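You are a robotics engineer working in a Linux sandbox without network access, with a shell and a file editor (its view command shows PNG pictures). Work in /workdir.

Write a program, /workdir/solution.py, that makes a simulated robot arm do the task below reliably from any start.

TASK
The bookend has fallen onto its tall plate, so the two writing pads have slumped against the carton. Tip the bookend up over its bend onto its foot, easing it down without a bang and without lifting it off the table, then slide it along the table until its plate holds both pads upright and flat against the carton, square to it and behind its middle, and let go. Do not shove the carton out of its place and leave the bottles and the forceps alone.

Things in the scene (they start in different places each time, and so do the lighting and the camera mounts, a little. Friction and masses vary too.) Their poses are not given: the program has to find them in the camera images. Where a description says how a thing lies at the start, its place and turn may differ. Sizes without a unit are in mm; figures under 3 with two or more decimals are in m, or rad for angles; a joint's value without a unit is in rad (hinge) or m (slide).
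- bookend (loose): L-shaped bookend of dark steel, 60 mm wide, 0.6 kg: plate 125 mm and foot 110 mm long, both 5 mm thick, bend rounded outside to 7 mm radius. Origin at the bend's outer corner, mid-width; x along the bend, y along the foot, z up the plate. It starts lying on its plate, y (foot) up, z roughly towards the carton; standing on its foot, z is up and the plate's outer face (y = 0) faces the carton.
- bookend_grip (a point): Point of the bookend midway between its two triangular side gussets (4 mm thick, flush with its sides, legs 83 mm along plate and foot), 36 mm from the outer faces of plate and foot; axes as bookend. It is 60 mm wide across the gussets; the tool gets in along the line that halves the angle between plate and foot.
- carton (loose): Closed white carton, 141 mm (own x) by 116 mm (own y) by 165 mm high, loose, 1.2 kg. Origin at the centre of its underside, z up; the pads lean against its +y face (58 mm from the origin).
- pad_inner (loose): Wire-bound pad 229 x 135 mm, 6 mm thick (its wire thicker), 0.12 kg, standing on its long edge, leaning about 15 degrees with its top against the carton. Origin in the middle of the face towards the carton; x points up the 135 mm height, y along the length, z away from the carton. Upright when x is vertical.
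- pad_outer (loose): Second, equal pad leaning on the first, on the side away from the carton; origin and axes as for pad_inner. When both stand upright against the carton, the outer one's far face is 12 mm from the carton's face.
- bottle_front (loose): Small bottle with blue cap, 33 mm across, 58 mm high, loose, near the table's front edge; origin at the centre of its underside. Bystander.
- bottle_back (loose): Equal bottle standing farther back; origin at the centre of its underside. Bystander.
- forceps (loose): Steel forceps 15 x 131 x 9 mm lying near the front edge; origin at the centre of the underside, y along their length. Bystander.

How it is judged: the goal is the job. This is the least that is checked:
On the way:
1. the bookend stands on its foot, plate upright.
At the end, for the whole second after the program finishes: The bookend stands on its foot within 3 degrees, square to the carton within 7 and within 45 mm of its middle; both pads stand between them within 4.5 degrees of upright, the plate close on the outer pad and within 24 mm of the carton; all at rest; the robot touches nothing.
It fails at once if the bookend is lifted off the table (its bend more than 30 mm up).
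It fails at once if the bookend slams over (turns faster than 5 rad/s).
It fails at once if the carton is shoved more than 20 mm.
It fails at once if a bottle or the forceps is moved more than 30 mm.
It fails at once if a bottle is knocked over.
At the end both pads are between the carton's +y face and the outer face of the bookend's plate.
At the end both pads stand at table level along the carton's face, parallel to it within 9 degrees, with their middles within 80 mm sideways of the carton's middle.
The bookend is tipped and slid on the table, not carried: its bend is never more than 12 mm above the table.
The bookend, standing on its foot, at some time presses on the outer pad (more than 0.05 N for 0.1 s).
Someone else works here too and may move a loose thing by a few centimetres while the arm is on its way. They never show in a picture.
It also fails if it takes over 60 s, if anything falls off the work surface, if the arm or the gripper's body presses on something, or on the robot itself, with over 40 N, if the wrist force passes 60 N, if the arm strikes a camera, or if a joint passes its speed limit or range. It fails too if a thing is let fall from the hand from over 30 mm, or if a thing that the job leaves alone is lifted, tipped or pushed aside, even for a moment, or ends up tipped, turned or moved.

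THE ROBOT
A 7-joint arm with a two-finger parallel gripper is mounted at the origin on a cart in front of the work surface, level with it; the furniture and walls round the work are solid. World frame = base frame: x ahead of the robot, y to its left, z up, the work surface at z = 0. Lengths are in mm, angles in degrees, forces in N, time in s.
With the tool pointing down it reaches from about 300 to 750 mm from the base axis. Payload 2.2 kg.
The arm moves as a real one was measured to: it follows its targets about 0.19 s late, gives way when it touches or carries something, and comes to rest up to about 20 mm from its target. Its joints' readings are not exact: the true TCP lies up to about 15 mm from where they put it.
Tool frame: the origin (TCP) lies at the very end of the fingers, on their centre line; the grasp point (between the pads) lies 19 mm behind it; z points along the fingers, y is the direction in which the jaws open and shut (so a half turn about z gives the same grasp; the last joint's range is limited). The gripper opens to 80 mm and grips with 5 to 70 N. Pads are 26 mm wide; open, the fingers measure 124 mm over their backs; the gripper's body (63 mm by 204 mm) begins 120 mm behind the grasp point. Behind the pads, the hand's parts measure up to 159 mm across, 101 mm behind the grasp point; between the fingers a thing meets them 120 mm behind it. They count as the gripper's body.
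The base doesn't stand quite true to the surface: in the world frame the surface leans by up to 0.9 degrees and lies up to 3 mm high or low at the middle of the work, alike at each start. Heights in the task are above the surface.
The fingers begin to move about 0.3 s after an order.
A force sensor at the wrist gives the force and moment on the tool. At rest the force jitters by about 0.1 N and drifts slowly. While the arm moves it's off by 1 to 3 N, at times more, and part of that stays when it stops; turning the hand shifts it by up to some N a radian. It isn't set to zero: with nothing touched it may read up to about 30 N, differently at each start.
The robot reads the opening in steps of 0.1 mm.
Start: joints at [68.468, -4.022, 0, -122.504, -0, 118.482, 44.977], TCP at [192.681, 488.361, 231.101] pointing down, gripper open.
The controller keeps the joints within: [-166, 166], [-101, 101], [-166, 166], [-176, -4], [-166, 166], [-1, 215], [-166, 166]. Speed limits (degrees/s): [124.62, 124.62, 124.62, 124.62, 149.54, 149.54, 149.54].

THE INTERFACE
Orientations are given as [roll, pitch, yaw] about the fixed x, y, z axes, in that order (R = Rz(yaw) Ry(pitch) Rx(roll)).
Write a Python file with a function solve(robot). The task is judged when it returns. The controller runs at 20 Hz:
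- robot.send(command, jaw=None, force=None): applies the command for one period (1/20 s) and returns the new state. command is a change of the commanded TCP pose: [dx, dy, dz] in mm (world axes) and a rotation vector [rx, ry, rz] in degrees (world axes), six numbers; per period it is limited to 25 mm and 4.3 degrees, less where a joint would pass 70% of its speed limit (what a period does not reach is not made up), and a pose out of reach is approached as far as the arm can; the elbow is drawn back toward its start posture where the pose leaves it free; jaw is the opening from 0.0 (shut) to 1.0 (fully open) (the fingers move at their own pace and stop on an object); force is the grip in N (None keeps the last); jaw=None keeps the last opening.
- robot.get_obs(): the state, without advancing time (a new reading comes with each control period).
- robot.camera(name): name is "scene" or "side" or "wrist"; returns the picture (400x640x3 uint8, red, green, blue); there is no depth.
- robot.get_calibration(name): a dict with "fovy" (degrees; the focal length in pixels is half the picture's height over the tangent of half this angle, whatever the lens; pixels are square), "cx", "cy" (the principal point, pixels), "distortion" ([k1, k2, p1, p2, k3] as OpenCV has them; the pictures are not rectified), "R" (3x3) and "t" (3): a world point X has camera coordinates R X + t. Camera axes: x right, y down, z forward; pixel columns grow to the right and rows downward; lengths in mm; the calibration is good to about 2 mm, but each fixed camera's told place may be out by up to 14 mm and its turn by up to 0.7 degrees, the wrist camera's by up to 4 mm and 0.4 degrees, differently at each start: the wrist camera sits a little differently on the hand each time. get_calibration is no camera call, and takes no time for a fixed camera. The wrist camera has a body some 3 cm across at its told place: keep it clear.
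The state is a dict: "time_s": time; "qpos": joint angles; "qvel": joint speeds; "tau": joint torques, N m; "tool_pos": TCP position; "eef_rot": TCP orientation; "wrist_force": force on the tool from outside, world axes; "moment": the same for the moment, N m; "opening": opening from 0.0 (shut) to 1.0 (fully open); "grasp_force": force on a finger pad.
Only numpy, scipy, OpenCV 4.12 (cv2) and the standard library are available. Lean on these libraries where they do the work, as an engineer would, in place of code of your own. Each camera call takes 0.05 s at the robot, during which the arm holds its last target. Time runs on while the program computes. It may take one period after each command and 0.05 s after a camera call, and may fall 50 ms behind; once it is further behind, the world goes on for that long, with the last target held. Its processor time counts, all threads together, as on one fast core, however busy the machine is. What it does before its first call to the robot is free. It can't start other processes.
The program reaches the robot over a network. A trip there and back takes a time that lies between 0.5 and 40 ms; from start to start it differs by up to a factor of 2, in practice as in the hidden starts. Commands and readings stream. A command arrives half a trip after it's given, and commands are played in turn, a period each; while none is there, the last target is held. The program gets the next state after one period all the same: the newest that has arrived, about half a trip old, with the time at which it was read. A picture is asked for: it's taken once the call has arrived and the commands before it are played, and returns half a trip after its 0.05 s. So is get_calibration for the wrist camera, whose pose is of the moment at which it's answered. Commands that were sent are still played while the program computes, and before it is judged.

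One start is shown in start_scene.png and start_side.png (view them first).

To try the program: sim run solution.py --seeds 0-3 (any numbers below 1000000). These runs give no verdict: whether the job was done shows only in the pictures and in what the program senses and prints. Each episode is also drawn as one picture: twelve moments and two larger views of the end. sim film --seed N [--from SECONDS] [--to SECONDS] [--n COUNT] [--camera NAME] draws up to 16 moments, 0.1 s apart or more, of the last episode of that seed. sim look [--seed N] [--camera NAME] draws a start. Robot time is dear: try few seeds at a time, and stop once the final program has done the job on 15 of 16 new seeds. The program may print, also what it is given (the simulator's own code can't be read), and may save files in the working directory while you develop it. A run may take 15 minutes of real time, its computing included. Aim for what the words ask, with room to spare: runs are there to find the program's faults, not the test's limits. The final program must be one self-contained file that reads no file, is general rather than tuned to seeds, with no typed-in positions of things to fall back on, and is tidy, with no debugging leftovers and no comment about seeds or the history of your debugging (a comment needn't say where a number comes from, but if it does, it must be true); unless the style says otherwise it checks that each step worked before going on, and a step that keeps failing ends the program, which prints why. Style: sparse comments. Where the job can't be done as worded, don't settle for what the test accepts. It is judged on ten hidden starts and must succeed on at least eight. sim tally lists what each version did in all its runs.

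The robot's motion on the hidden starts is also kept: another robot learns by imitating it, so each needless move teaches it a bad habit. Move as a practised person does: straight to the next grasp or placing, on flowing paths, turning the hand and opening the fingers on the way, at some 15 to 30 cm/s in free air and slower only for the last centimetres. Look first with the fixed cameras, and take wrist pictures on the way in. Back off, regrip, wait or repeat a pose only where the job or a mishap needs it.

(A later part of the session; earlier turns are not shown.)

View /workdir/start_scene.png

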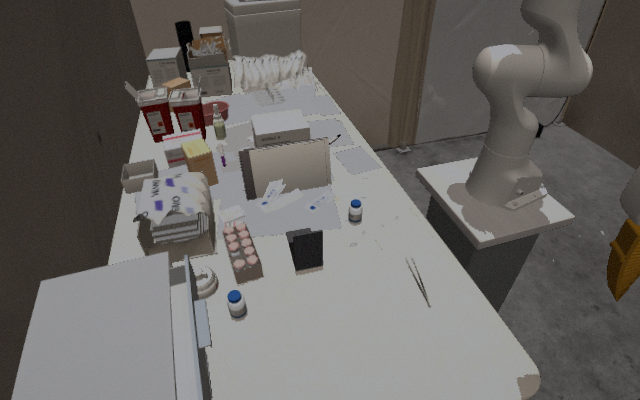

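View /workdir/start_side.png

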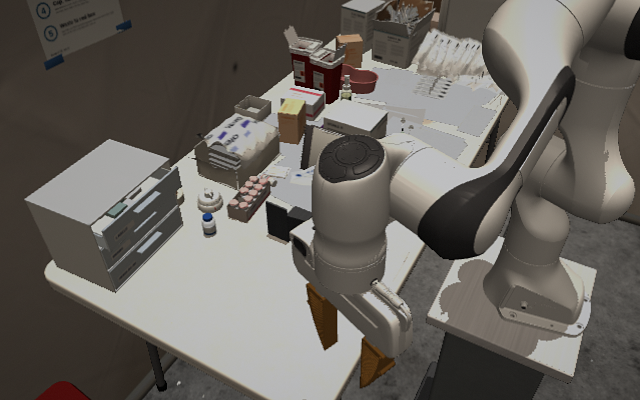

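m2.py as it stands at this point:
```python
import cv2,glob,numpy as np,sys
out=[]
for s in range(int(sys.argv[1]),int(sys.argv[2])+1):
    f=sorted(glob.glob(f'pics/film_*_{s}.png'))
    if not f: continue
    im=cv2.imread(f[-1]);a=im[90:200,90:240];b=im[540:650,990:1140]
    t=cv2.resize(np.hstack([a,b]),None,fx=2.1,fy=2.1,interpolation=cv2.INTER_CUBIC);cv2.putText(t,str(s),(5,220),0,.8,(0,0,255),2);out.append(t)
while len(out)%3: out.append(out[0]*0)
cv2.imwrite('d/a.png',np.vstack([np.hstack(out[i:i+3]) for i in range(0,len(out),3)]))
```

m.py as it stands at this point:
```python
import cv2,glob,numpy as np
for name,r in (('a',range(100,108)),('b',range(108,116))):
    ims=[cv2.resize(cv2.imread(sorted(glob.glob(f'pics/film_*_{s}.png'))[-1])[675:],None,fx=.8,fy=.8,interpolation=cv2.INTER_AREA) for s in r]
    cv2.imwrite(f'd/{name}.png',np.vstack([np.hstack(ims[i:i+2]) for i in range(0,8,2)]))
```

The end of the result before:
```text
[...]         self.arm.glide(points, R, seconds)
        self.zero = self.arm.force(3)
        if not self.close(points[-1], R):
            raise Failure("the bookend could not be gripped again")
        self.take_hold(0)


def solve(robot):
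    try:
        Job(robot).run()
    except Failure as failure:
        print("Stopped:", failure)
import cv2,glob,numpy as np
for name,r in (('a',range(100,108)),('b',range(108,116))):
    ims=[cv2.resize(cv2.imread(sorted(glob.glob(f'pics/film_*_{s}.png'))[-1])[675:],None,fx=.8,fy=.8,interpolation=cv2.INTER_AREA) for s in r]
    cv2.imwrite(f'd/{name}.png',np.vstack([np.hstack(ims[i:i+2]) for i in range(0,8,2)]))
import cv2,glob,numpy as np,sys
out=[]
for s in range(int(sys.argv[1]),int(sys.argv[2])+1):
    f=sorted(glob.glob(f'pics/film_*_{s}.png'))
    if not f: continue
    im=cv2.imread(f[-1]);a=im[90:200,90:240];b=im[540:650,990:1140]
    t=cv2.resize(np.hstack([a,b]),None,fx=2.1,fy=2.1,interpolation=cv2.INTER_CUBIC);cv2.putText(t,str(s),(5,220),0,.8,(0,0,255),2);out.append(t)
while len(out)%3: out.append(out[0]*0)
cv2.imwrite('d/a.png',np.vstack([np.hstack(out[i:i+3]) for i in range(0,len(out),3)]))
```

```bash
cd /workdir && sim run solution.py --seeds 200-207 2>&1 | tail -40; sim tally | tail -8
```

```text
  peaks (forces smoothed over 0.04 s; joint_speed as a share of its limit): {'wrist_N': 7.3, 'joint_speed': 0.65}
  printed:
    Done: carton felt, gap to the plate seen as 17 mm
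seed 201: ran (16.32 s, 0.74 s of it while the program computed)
  peaks (forces smoothed over 0.04 s; joint_speed as a share of its limit): {'wrist_N': 7.04, 'joint_speed': 0.6}
  printed:
    Done: carton felt, gap to the plate seen as 17 mm
seed 202: ran (15.87 s, 0.37 s of it while the program computed)
  peaks (forces smoothed over 0.04 s; joint_speed as a share of its limit): {'wrist_N': 7.13, 'joint_speed': 0.55}
  printed:
    Done: carton felt, gap to the plate seen as 14 mm
seed 203: ran (16.14 s, 0.43 s of it while the program computed)
  peaks (forces smoothed over 0.04 s; joint_speed as a share of its limit): {'wrist_N': 5.58, 'joint_speed': 0.6}; upsets: ['bookend was moved 23 mm at 2.5 s']
  printed:
    Done: carton felt, gap to the plate seen as 14 mm
seed 204: ran (16.55 s, 0.36 s of it while the program computed)
  peaks (forces smoothed over 0.04 s; joint_speed as a share of its limit): {'wrist_N': 6.65, 'joint_speed': 0.62}
  printed:
    Done: carton felt, gap to the plate seen as 15 mm
seed 205: ran (28.37 s, 0.17 s of it while the program computed)
  peaks (forces smoothed over 0.04 s; joint_speed as a share of its limit): {'wrist_N': 5.22, 'joint_speed': 0.62}; upsets: ['bookend was moved 21 mm at 2.0 s']
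  printed:
    Stopped: the pads do not close up to the carton
seed 206: ran (15.72 s, 0.25 s of it while the program computed)
  peaks (forces smoothed over 0.04 s; joint_speed as a share of its limit): {'wrist_N': 5.73, 'joint_speed': 0.53}; upsets: ['bookend was moved 22 mm at 2.5 s']
  printed:
    Done: carton felt, gap to the plate seen as 11 mm
seed 207: ran (15.42 s, 0.29 s of it while the program computed)
  peaks (forces smoothed over 0.04 s; joint_speed as a share of its limit): {'wrist_N': 6.01, 'joint_speed': 0.53}; upsets: ['bookend was moved 16 mm at 1.9 s']
  printed:
    Done: carton felt, gap to the plate seen as 14 mm
seed 200 drawn, picture: /workdir/pics/film_63_200.png
seed 201 drawn, picture: /workdir/pics/film_63_201.png
seed 202 drawn, picture: /workdir/pics/film_63_202.png
seed 203 drawn, picture: /workdir/pics/film_63_203.png
seed 204 drawn, picture: /workdir/pics/film_63_204.png
seed 205 drawn, picture: /workdir/pics/film_63_205.png
seed 206 drawn, picture: /workdir/pics/film_63_206.png
seed 207 drawn, picture: /workdir/pics/film_63_207.png
8 run
version 5, dev.py: 3 runs, on seeds 0-2; peak wrist force 10 N, highest fall 0 mm, largest shift of a thing to be left alone 0 mm
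version 6, dev.py: 4 runs, on seeds 0,2,4-5; peak wrist force 8 N, highest fall 0 mm, largest shift of a thing to be left alone 0 mm
version 7, inj.py: 1 runs, on seeds 3; peak wrist force 6 N, highest fall 0 mm, largest shift of a thing to be left alone 0 mm
version 8, dev.py: 4 runs, on seeds 1,6-8; peak wrist force 7 N, highest fall 0 mm, largest shift of a thing to be left alone 0 mm
version 9, solution.py: 16 runs, on seeds 100-115; peak wrist force 8 N, highest fall 0 mm, largest shift of a thing to be left alone 74 mm
version 10, dev.py: 2 runs, on seeds 102,107; peak wrist force 6 N, highest fall 0 mm, largest shift of a thing to be left alone 81 mm
version 11, dev.py: 4 runs, on seeds 102,107,110,112; peak wrist force 8 N, highest fall 0 mm, largest shift of a thing to be left alone 0 mm
version 12, solution.py as it stands: 8 runs, on seeds 200-207; peak wrist force 7 N, highest fall 0 mm, largest shift of a thing to be left alone 3 mm
```

View /workdir/pics/film_63_205.png

```bash
cd /workdir && cat p_dev.py st.py fin.py show.py; grep -n DBG p_*.py; sed -i "s/range(100,108)),('b',range(108,116)))/range(int(sys.argv[1]),int(sys.argv[1])+8)),)/; s/import cv2,glob,numpy as np/import cv2,glob,sys,numpy as np/" m.py; python3 m.py 200; cp d/a.png d/ends.png; python3 m2.py 200 207
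```

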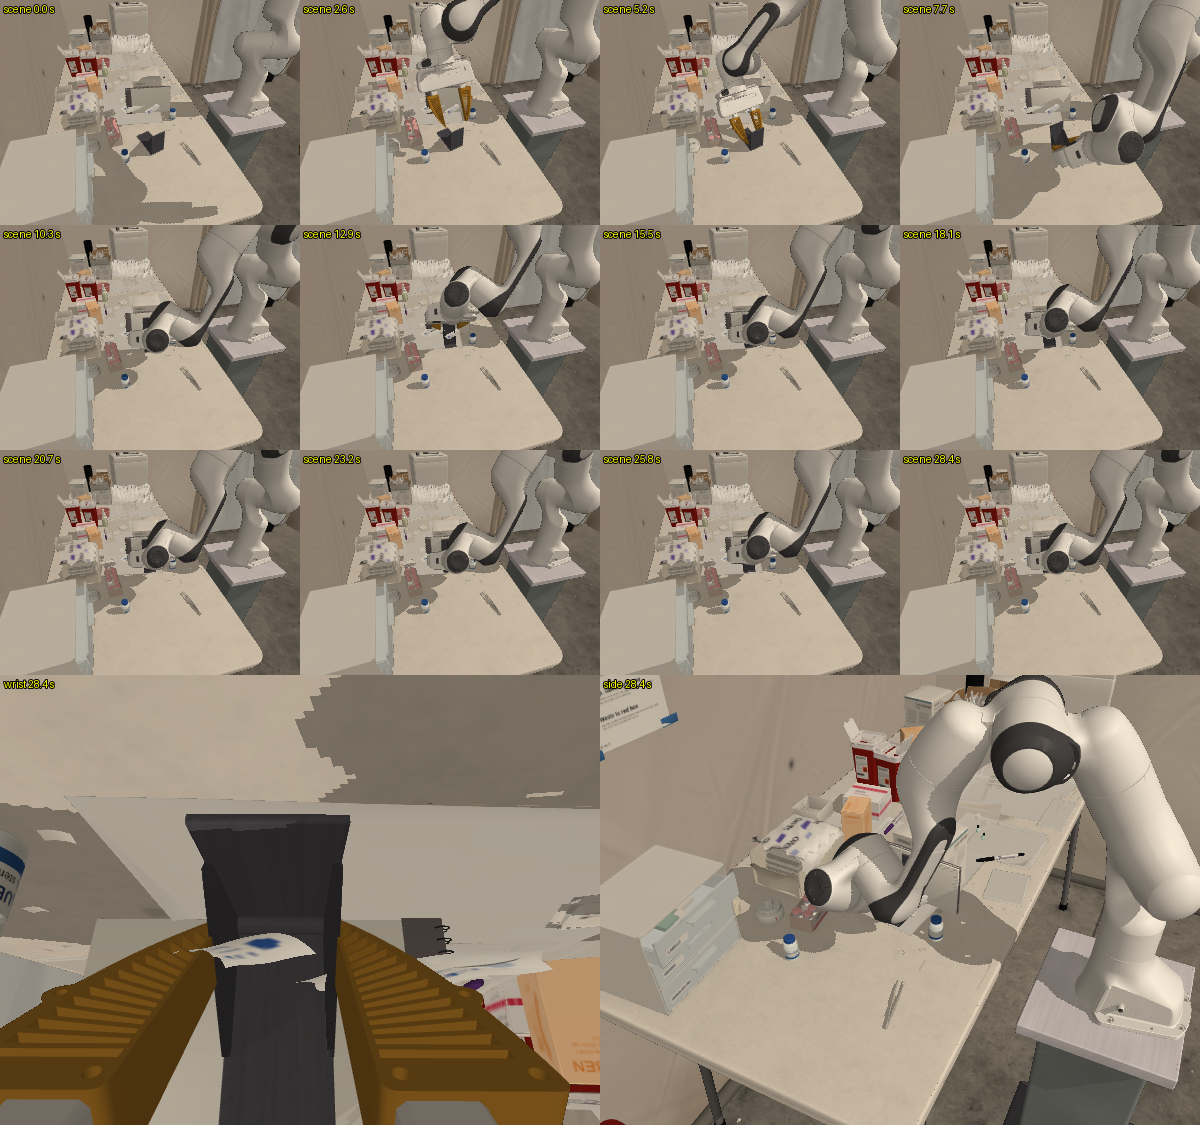

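```text


import pickle
LOG=[];PH=[''];PICS=[];FIN=[]
_solve=solve;_look=Arm.look
def look(self,name):
    t0=self.time
    v=_look(self,name);PICS.append(dict(n=name,rgb=v.rgb,K=v.K,R=v.R.copy(),t=v.t.copy(),t0=t0,t1=self.robot.get_obs()['time_s'],p=self.p,Rt=self.R,ph=PH[0]));return v
Arm.look=look
def solve(robot):
    np.set_printoptions(precision=1,suppress=True,linewidth=200)
    key=int(abs(robot.get_calibration('scene')['t'][0])*100)
    print('key',key)
    try: _solve(robot)
    finally: pickle.dump((LOG,PICS,FIN),open(f'd/run{key}.pkl','wb'))
from t1 import *
import sys
for k in sys.argv[1:]:
    L,P,FIN=pickle.load(open(f'd/run{k}.pkl','rb'))
    qv=np.array([l['qv'] for l in L])/[124.6,124.6,124.6,124.6,149.5,149.5,149.5]
    q=np.array([l['q'] for l in L]);ph=np.array([l['ph'] for l in L]);t=np.array([l['t'] for l in L])
    fr=np.mean([l['w'] for l in L if l['ph'] in('open','out') and l['o']>70][:6],0)
    M=np.array([float(((l['w']-fr)[3:]+np.cross(-.186*l['mR'][:,2],(l['w']-fr)[:3]))@l['mR'][:,1]) for l in L])
    F=np.array([l['w'][:3]-fr[:3] for l in L]);z0=np.mean([l['w'][:3] for l in L if l['ph']=='in'][-6:],0)-fr[:3]
    print(k,'q3min',q[:,2].min().round(),'spd',[int(abs(qv[ph==p]).max()*100) for p in('in','tip')],'t',[round(float(t[ph==p][0]),1) for p in('close','tip','slide','push','open','out')],
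      'M %.2f %.2f'%(M[ph=='slide'].mean(),np.median(M[ph=='push'])),'Fz tip',np.array([F[ph=='tip',2].min(),F[ph=='tip',2].max()]),'slide',np.array([F[ph=='slide',2].min(),F[ph=='slide',2].max()]),'Fy %.1f %.1f'%(np.median(F[ph=='slide',1]),np.median(F[ph=='push',1][-20:])),'z0',z0,'Fin %.1f Fout %.1f'%(np.linalg.norm(F[ph=='in'][-25:]-z0,axis=1).max(),np.linalg.norm(F[ph=='out'],axis=1).max()))
from t1 import *
import sys
rows=[]
for k in sys.argv[1:]:
    L,P,FIN=pickle.load(open(f'd/run{k}.pkl','rb'))
    w=[p for p in P if p['n']=='wrist'][-1];s=[p for p in P if p['n']=='scene']
    v=View(w['rgb'],dict(fovy=62.787185,cx=w['K'][0,2],cy=w['K'][1,2],distortion=np.zeros(5),R=FIN[-1][2],t=FIN[-1][3]))
    a=draw(v,[(STANDING,FIN[-1][0],(0,255,0)),(CARTON,FIN[-1][1],(0,0,255))],(140,70,500,400),2)
    b=draw(v,[],(140,70,500,400),2)
    c=cv2.resize(s[-1]['rgb'][90:255,230:380,::-1],None,fx=4,fy=4,interpolation=cv2.INTER_CUBIC)
    rows.append(np.hstack([a,b,c]))
cv2.imwrite('d/b.png',np.vstack(rows))
import pickle,sys,cv2,numpy as np
from p_vision import *
np.set_printoptions(precision=1,suppress=True,linewidth=220,sign=' ',floatmode='fixed')
L,P,FIN=pickle.load(open(f'd/run{sys.argv[1]}.pkl','rb'))
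z=[l for l in L if l['ph']=='in'][-1]['w']
st=int(sys.argv[2]) if len(sys.argv)>2 else 3
for i in range(4,len(L),st):
    l=L[i];d=L[i-4]
    if len(sys.argv)>3 and l['ph'] not in sys.argv[3]: continue
    print(f"{l['t']:.2f} {l['ph']:5s}",l['mp'],'e',l['mp']-d['p'],to_rotvec(l['mR']@d['R'].T),'trim',l['tp'],l['tr'],'F',(l['w']-z)[:3],(l['w']-z)[3:]*10,f"{l['o']:.1f}")
ims=[p['rgb'][...,::-1] for p in P]
while len(ims)%3: ims.append(ims[0]*0)
cv2.imwrite('d/a.png',np.vstack([np.hstack(ims[i:i+3]) for i in range(0,len(ims),3)]))
p_motion.py:22:        self.obs = obs#DBG
p_motion.py:49:        LOG.append(dict(t=self.time,p=p,R=R,mp=self.p,mR=self.R,w=np.r_[self.obs['wrist_force'],self.obs['moment']],tp=self.trim_p.copy(),tr=self.trim_r.copy(),o=self.opening,ph=PH[0],q=self.obs['qpos'],qv=self.obs['qvel']))#DBG
p_motion.py:177:        print('bookend',bookend,'lean',self.lean,self.bottles)#DBG
p_motion.py:193:        PH[0]='in'#DBG
p_motion.py:222:        PH[0]='close'#DBG
p_motion.py:228:        print('   scene bookend',pose,share)#DBG
p_motion.py:284:        PH[0]='tip'#DBG
p_motion.py:295:        PH[0]='goal'#DBG
p_motion.py:306:        print('   goal',self.goal,'from',self.pose,'offset',self.scene_offset,self.bottles)#DBG
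p_motion.py:321:            print('   plan',len(footprint),margin,round(off_middle,1),clear)#DBG
p_motion.py:340:            PH[0]='slide' if ahead>RUN_IN else 'push'#DBG
p_motion.py:351:        print('   contact at',round((self.pose - self.goal)[:2] @ out[:2],1),round(rise,1),stalled)#DBG
p_motion.py:356:        PH[0]='open'#DBG
p_motion.py:380:        PH[0]='out'#DBG
p_motion.py:386:        arm.look('scene')#DBG
p_motion.py:387:        print('   released',self.pose)#DBG
p_vision.py:269:    print('   carton',carton,round(share,2),'pads',pads,round(pads_share,2))#DBG
p_vision.py:288:    print('   final',turn('z',-carton[2])[:2,:2]@(plate[:2]-carton[:2])-[0,58],round(plate[2]-carton[2],1),round(share,2))#DBG
p_vision.py:289:    FIN.append((plate,carton,view.R,view.t))#DBG
p_vision.py:320:    print('   sight',p,round(share * np.mean(abs(fit.fun) < 1.5),2))#DBG
```

View /workdir/d/ends.png

```bash
cd /workdir && cat p_vision.py p_motion.py p_dev.py > dev.py; sim run dev.py --seeds 205 | tee o.txt; sim tally | tail -2; K=$(grep -oP 'key \K\d+' o.txt); python3 show.py $K 2 push,open
```

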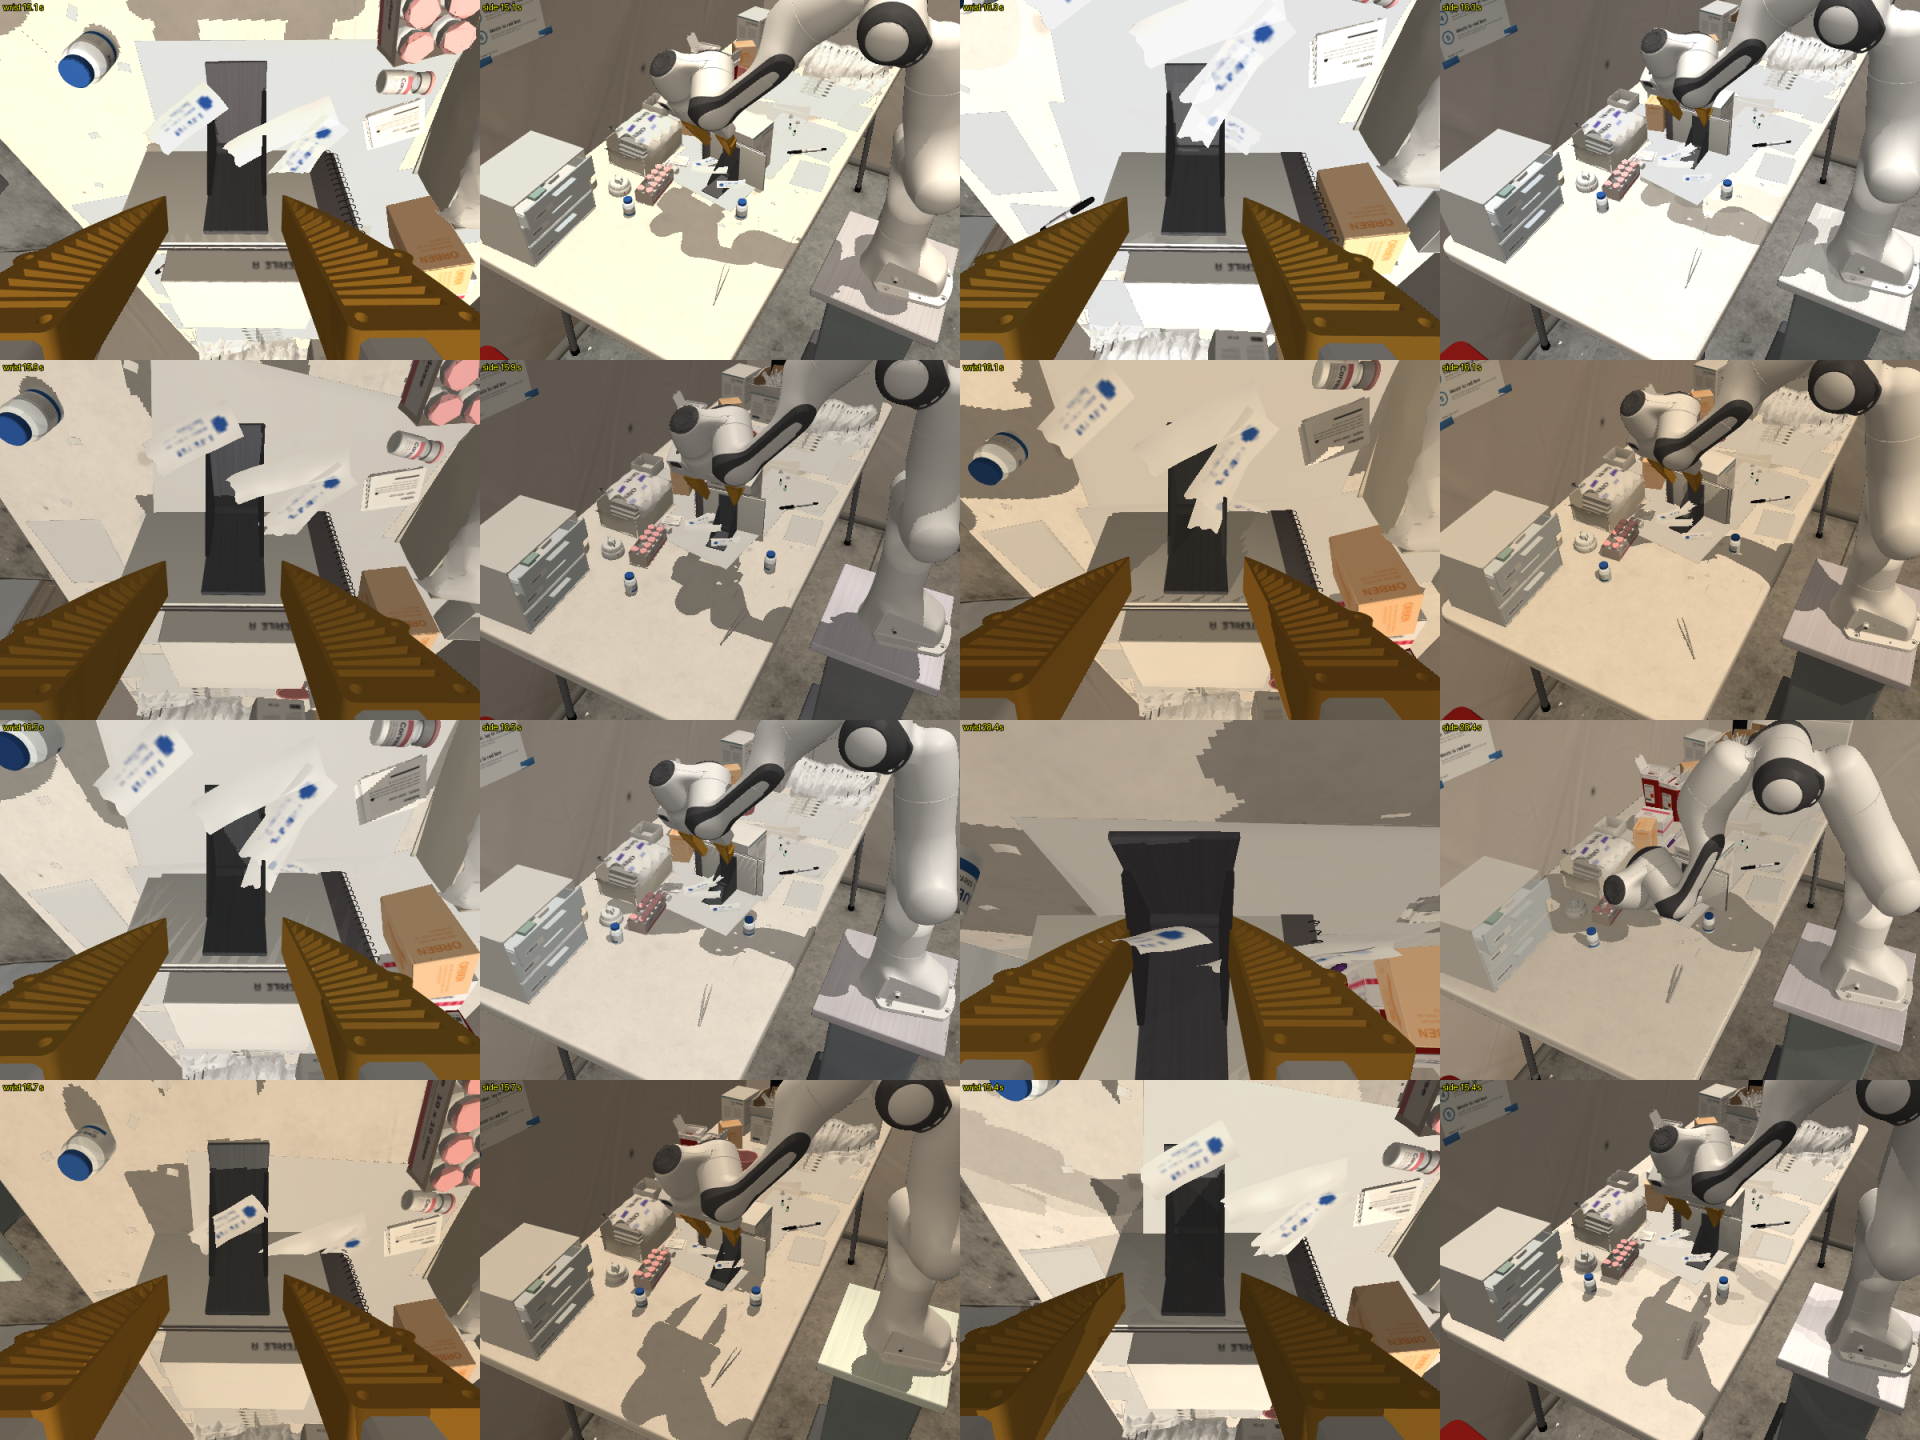

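```text
seed 205: ran (28.66 s, 0.22 s of it while the program computed)
  peaks (forces smoothed over 0.04 s; joint_speed as a share of its limit): {'wrist_N': 5.19, 'joint_speed': 0.62}; upsets: ['bookend was moved 21 mm at 2.1 s']
  printed:
    key 49306
       carton [ 483.1 -182.7   -9.7] 0.46 pads [ 482.6 -182.6   -6.6] 1.0
    bookend [518.1 181.7  17.9] lean 38.0 [array([389.7, -11. ]), array([652.2, 190.1])]
       sight [525.1 163.6  18.8   6.8  -0.7  -0.8] 0.99
       sight [521.  161.5  18.9   2.1  -1.4  -0.8] 0.94
       sight [519.4 161.9  18.8   2.8  -1.4  -0.8] 0.94
       scene bookend [515.3 160.2  18.2] 1.0
       carton [ 486.4 -185.2   -7.2] 0.77 pads [ 481.9 -184.1   -7. ] 0.98
       goal [ 499.2 -113.5   -7.1    2.8] from [521.8 159.5  18.5   2.8] offset [4.1 1.7] [array([394.2,  -9. ]), array([656.4, 191.1])]
       sight [522.5 158.8  18.4   7.3  -0.2  -0. ] 0.62
       plan 3 13 2.8 True
       contact at 11.1 1.9 True
       released [ 499.7 -102.4   -6.9    7.1]
       sight [ 499.5 -105.1   -6.9    4.5   -0.3   -0.8] 0.98
       final [ 8.4 24.2] -6.0 0.69
       contact at 11.6 2.0 True
       released [ 499.7 -103.1   -6.9    7.4]
       sight [ 502.5 -106.3   -6.7    4.6   -0.    -0.8] 0.96
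       final [11.8 23.1] -6.3 0.69
       contact at 10.5 1.8 True
       released [ 499.8 -103.7   -6.7    7.8]
       sight [ 505.8 -108.4   -6.3    5.    -0.2   -1. ] 0.95
       final [16.9 21.9] -5.7 0.75
    Stopped: the pads do not close up to the carton
seed 205 drawn, picture: /workdir/pics/film_64_205.png
1 run
version 11, dev.py: 5 runs, on seeds 102,107,110,112,205; peak wrist force 8 N, highest fall 0 mm, largest shift of a thing to be left alone 4 mm
version 12, solution.py as it stands: 8 runs, on seeds 200-207; peak wrist force 7 N, highest fall 0 mm, largest shift of a thing to be left alone 3 mm
10.04 push  [509.6 -24.0  29.6] e [-0.2  5.4  4.0] [-0.3 -0.6 -2.0] trim [-5.2 -5.9  4.8] [-0.4  0.6 -0.4] F [ 0.6  2.3  1.9] [ 30.3   1.9   0.9] 57.5
10.14 push  [508.7 -33.2  29.6] e [-0.2  3.8  4.0] [-0.3 -0.5 -1.9] trim [-5.1 -7.1  4.8] [-0.4  0.7 -0.1] F [ 0.4  2.5  1.3] [ 30.0   1.8   1.0] 57.5
10.24 push  [507.9 -42.0  29.7] e [-0.1  1.6  4.1] [-0.3 -0.3 -1.6] trim [-5.1 -7.8  4.8] [-0.3  0.8  0.3] F [ 1.3  1.0  1.9] [ 29.8   1.8   1.1] 57.5
10.34 push  [507.2 -49.3  29.7] e [-0.1  0.3  4.1] [-0.2 -0.2 -1.3] trim [-5.1 -8.1  4.9] [-0.3  0.9  0.6] F [ 0.5  1.8  2.4] [ 30.0   1.8   1.4] 57.5
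10.44 push  [506.4 -54.4  29.8] e [-0.2  0.5  4.1] [-0.1 -0.2 -0.9] trim [-5.1 -8.2  5.1] [-0.2  0.9  0.9] F [ 0.2  2.4  1.5] [ 29.8   1.7   1.5] 57.5
10.54 push  [505.5 -58.4  29.8] e [-0.5  1.2  4.2] [-0.1 -0.1 -0.6] trim [-5.0 -8.4  5.1] [-0.2  0.9  1.0] F [ 1.1  2.0  1.2] [ 29.8   1.7   1.6] 57.5
10.64 push  [504.7 -61.9  29.8] e [-0.8  1.8  4.2] [-0.1  0.0 -0.3] trim [-4.8 -8.7  5.0] [-0.2  0.9  1.1] F [ 0.5  2.5  1.6] [ 29.9   2.1   1.5] 57.5
10.74 push  [504.0 -65.6  29.8] e [-1.0  1.9  4.2] [-0.1  0.1 -0.1] trim [-4.6 -9.1  5.0] [-0.2  0.9  1.2] F [ 0.1  2.0  1.5] [ 29.8   2.3   1.2] 57.5
10.84 push  [503.4 -69.4  29.9] e [-1.2  1.3  4.3] [-0.0  0.1  0.0] trim [-4.4 -9.6  5.1] [-0.2  0.9  1.2] F [ 0.6  2.4  1.4] [ 29.7   2.4   1.2] 57.5
10.94 push  [503.0 -73.1  29.9] e [-1.3  0.5  4.3] [-0.0  0.1  0.1] trim [-4.1 -9.8  5.0] [-0.2  0.9  1.2] F [-0.3  2.7  1.1] [ 29.8   2.5   1.0] 57.5
11.04 push  [502.6 -76.5  29.9] e [-1.3 -0.2  4.3] [-0.0  0.2  0.0] trim [-3.8 -9.9  4.9] [-0.2  0.9  1.1] F [-0.1  1.6  1.3] [ 29.6   2.6   0.9] 57.5
11.14 push  [502.4 -79.3  29.9] e [-1.2 -0.7  4.3] [-0.0  0.2  0.0] trim [-3.4 -9.8  4.9] [-0.2  0.8  1.1] F [ 0.1  2.1  1.8] [ 29.7   3.2   0.6] 57.5
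11.24 push  [502.6 -79.9  29.9] e [-0.9  0.6  4.3] [ 0.1  0.1  0.1] trim [-3.2 -9.7  4.9] [-0.2  0.8  1.1] F [-0.0  3.7  1.4] [31.8  3.5 -0.1] 57.5
11.34 push  [502.6 -80.1  29.9] e [-0.6  2.3  4.3] [ 0.2  0.1  0.2] trim [ -3.0 -10.0   4.9] [-0.2  0.8  1.1] F [-0.0  4.7  1.5] [32.7  3.6 -0.6] 57.5
11.44 open  [502.7 -80.3  29.9] e [-0.2  3.8  4.3] [ 0.2  0.1  0.3] trim [ -3.1 -10.7   3.4] [-0.4  0.7  0.9] F [ 0.3  5.1  1.3] [34.5  3.2 -1.3] 57.5
11.54 open  [502.7 -80.3  29.9] e [-0.0  5.7  4.3] [ 0.3  0.0  0.3] trim [-3.2 -9.0  3.9] [-0.4  0.7  0.9] F [ 0.9  2.7 -0.8] [ 35.2   1.6   1.9] 57.5
11.64 open  [502.8 -80.2  29.8] e [ 0.2 -0.1 -0.1] [ 0.2 -0.0  0.1] trim [-3.0 -8.0  3.9] [-0.4  0.7  0.9] F [ 0.7  2.0  0.0] [ 31.8   2.1   0.4] 57.5
11.74 open  [502.8 -80.2  29.8] e [ 0.2 -0.1 -0.1] [ 0.2 -0.0  0.1] trim [-2.9 -7.3  4.1] [-0.4  0.7  0.9] F [ 0.2  1.9  0.5] [30.1  2.7 -0.2] 57.5
11.84 open  [502.6 -80.3  29.7] e [ 0.0 -0.2 -0.2] [ 0.2 -0.0  0.1] trim [-3.0 -6.8  4.4] [-0.4  0.7  0.9] F [ 0.2  0.9  0.1] [ 29.9   4.5   0.9] 62.2
11.94 open  [502.0 -81.1  29.2] e [-0.6 -1.1 -0.7] [ 0.2  0.1  0.1] trim [-3.0 -6.8  4.4] [-0.4  0.7  0.9] F [ 0.0  0.4 -0.4] [ 30.0   4.6   0.7] 71.4
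16.38 push  [505.8 -79.2  29.1] e [ 3.2  0.8 -0.8] [-0.0 -0.3  0.2] trim [ 5.4 -6.7  4.1] [-2.6 -0.6 -0.0] F [-0.4  0.8 -0.2] [31.3  5.2 -0.6] 57.5
16.48 push  [505.7 -79.3  29.1] e [ 3.1  0.8 -0.8] [-0.2 -0.3  0.2] trim [ 5.4 -6.7  3.8] [-2.6 -0.6 -0.0] F [-0.1  1.1  0.9] [ 30.6   5.3   0.0] 57.5
16.57 push  [505.8 -79.3  29.2] e [ 0.2  1.6  0.3] [ 0.5 -0.1  0.0] trim [ 5.4 -6.8  3.6] [-2.7 -0.6 -0.0] F [-0.3  1.6  1.3] [30.6  5.6 -0.5] 57.5
16.68 push  [505.8 -79.4  29.2] e [ 0.4  3.3  0.3] [ 0.4 -0.1  0.1] trim [ 5.4 -7.3  3.6] [-2.8 -0.6 -0.0] F [-0.5  2.5  0.9] [33.3  6.3 -1.7] 57.5
16.77 push  [505.8 -79.5  29.2] e [ 0.6  5.0  0.4] [ 0.4 -0.1  0.1] trim [ 5.3 -8.2  3.6] [-2.8 -0.6 -0.0] F [-0.7  4.2  1.3] [35.8  7.3 -3.5] 57.5
16.88 push  [505.8 -79.7  29.3] e [ 0.9  6.6  0.4] [ 0.3 -0.1  0.1] trim [ 5.1 -9.5  3.6] [-2.9 -0.6 -0.0] F [-0.2  5.0  1.0] [38.7  6.2 -2.7] 57.5
16.98 open  [505.7 -80.6  29.3] e [ 1.0  7.5  0.4] [ 0.3 -0.1 -0.0] trim [  2.8 -15.6   5.9] [-3.2 -0.5 -0.1] F [ 0.5  4.6 -0.9] [ 41.6   4.0   1.1] 57.5
17.07 open  [505.6 -81.1  29.3] e [ 1.1  8.8  0.4] [ 0.2 -0.1 -0.0] trim [  3.1 -14.0   6.0] [-3.2 -0.5 -0.1] F [ 1.6  3.0 -1.9] [ 40.4   2.3   2.9] 57.5
17.18 open  [505.6 -81.0  29.3] e [-0.2 -1.3  0.0] [-0.1  0.0 -0.1] trim [  3.7 -13.0   5.6] [-3.2 -0.5 -0.1] F [ 1.3  2.3 -2.0] [ 39.6   2.0   2.6] 57.5
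17.27 open  [505.6 -81.0  29.3] e [-0.1 -1.3  0.0] [-0.2  0.0 -0.1] trim [  4.2 -12.3   5.1] [-3.2 -0.5 -0.1] F [ 1.1  2.2 -1.6] [ 38.3   2.8   1.6] 57.5
17.38 open  [505.6 -81.3  29.4] e [-0.2 -1.6  0.1] [-0.2  0.0 -0.0] trim [  4.7 -11.6   4.9] [-3.2 -0.5 -0.1] F [ 0.4  1.1 -0.9] [ 30.2   4.5   0.9] 62.3
17.48 open  [505.3 -83.1  29.5] e [-0.5 -3.4  0.2] [-0.4  0.0 -0.2] trim [  4.7 -11.6   4.9] [-3.2 -0.5 -0.1] F [-0.1  0.3 -0.6] [ 30.1   4.8   0.8] 71.4
21.91 push  [509.0 -79.1  29.0] e [ 3.2  0.6 -0.2] [-0.2 -0.3  0.2] trim [ 5.3 -6.4  3.9] [-2.6 -0.6 -0.1] F [ 0.2  0.8 -0.6] [32.7  5.0 -0.4] 57.5
22.01 push  [509.0 -79.1  29.0] e [ 3.2  0.6 -0.2] [-0.4 -0.3  0.2] trim [ 5.3 -6.4  3.4] [-2.6 -0.6 -0.1] F [ 0.2  1.4  0.6] [31.3  5.9 -1.1] 57.5
22.11 push  [509.0 -79.2  29.0] e [ 0.2  1.6  0.3] [ 0.4 -0.1  0.1] trim [ 5.3 -6.5  3.2] [-2.6 -0.6 -0.1] F [-0.0  1.8  1.5] [31.1  6.7 -1.8] 57.5
22.21 push  [509.0 -79.2  29.1] e [ 0.5  3.3  0.3] [ 0.4 -0.1  0.1] trim [ 5.3 -7.0  3.2] [-2.7 -0.6 -0.1] F [-0.1  3.1  1.3] [34.2  6.9 -2.3] 57.5
22.31 push  [509.0 -79.3  29.1] e [ 0.7  5.0  0.4] [ 0.3 -0.1  0.1] trim [ 5.1 -7.9  3.1] [-2.7 -0.6 -0.1] F [-0.4  4.4  1.1] [36.5  7.6 -3.7] 57.5
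22.41 push  [509.0 -79.5  29.2] e [ 0.9  6.6  0.4] [ 0.3 -0.1  0.1] trim [ 5.0 -9.2  3.1] [-2.8 -0.6 -0.1] F [ 0.2  5.4  0.5] [39.6  6.7 -2.5] 57.5
22.51 open  [508.9 -80.5  29.2] e [ 1.0  7.4  0.4] [ 0.2 -0.1  0.1] trim [  2.7 -14.6   4.5] [-3.1 -0.5 -0.3] F [ 0.5  4.9  0.0] [ 40.9   4.4   1.2] 57.5
22.61 open  [508.8 -81.1  29.2] e [ 1.1  8.6  0.4] [ 0.2 -0.1  0.0] trim [  2.8 -12.8   4.7] [-3.1 -0.5 -0.3] F [ 1.8  3.1 -1.4] [ 40.0   2.8   2.3] 57.5
22.71 open  [508.8 -81.0  29.2] e [-0.2 -1.5  0.0] [-0.2  0.0 -0.1] trim [  3.3 -11.5   4.4] [-3.1 -0.5 -0.3] F [ 1.5  2.5 -1.4] [ 38.6   2.9   1.9] 57.5
22.81 open  [508.8 -81.0  29.2] e [-0.2 -1.5  0.0] [-0.2  0.0 -0.0] trim [  3.7 -10.7   4.1] [-3.1 -0.5 -0.3] F [ 1.0  2.0 -0.9] [ 37.1   3.9   0.8] 57.5
22.91 open  [508.8 -81.2  29.2] e [-0.2 -1.6 -0.0] [-0.3  0.0 -0.0] trim [ 4.0 -9.9  4.0] [-3.1 -0.5 -0.3] F [ 0.5  1.0 -0.4] [ 30.3   4.8   1.2] 62.2
23.01 open  [508.6 -82.5  29.2] e [-0.4 -3.0  0.0] [-0.4  0.1 -0.1] trim [ 4.0 -9.9  4.0] [-3.1 -0.5 -0.3] F [ 0.7  0.6 -0.1] [ 30.3   5.0   0.6] 71.4
```

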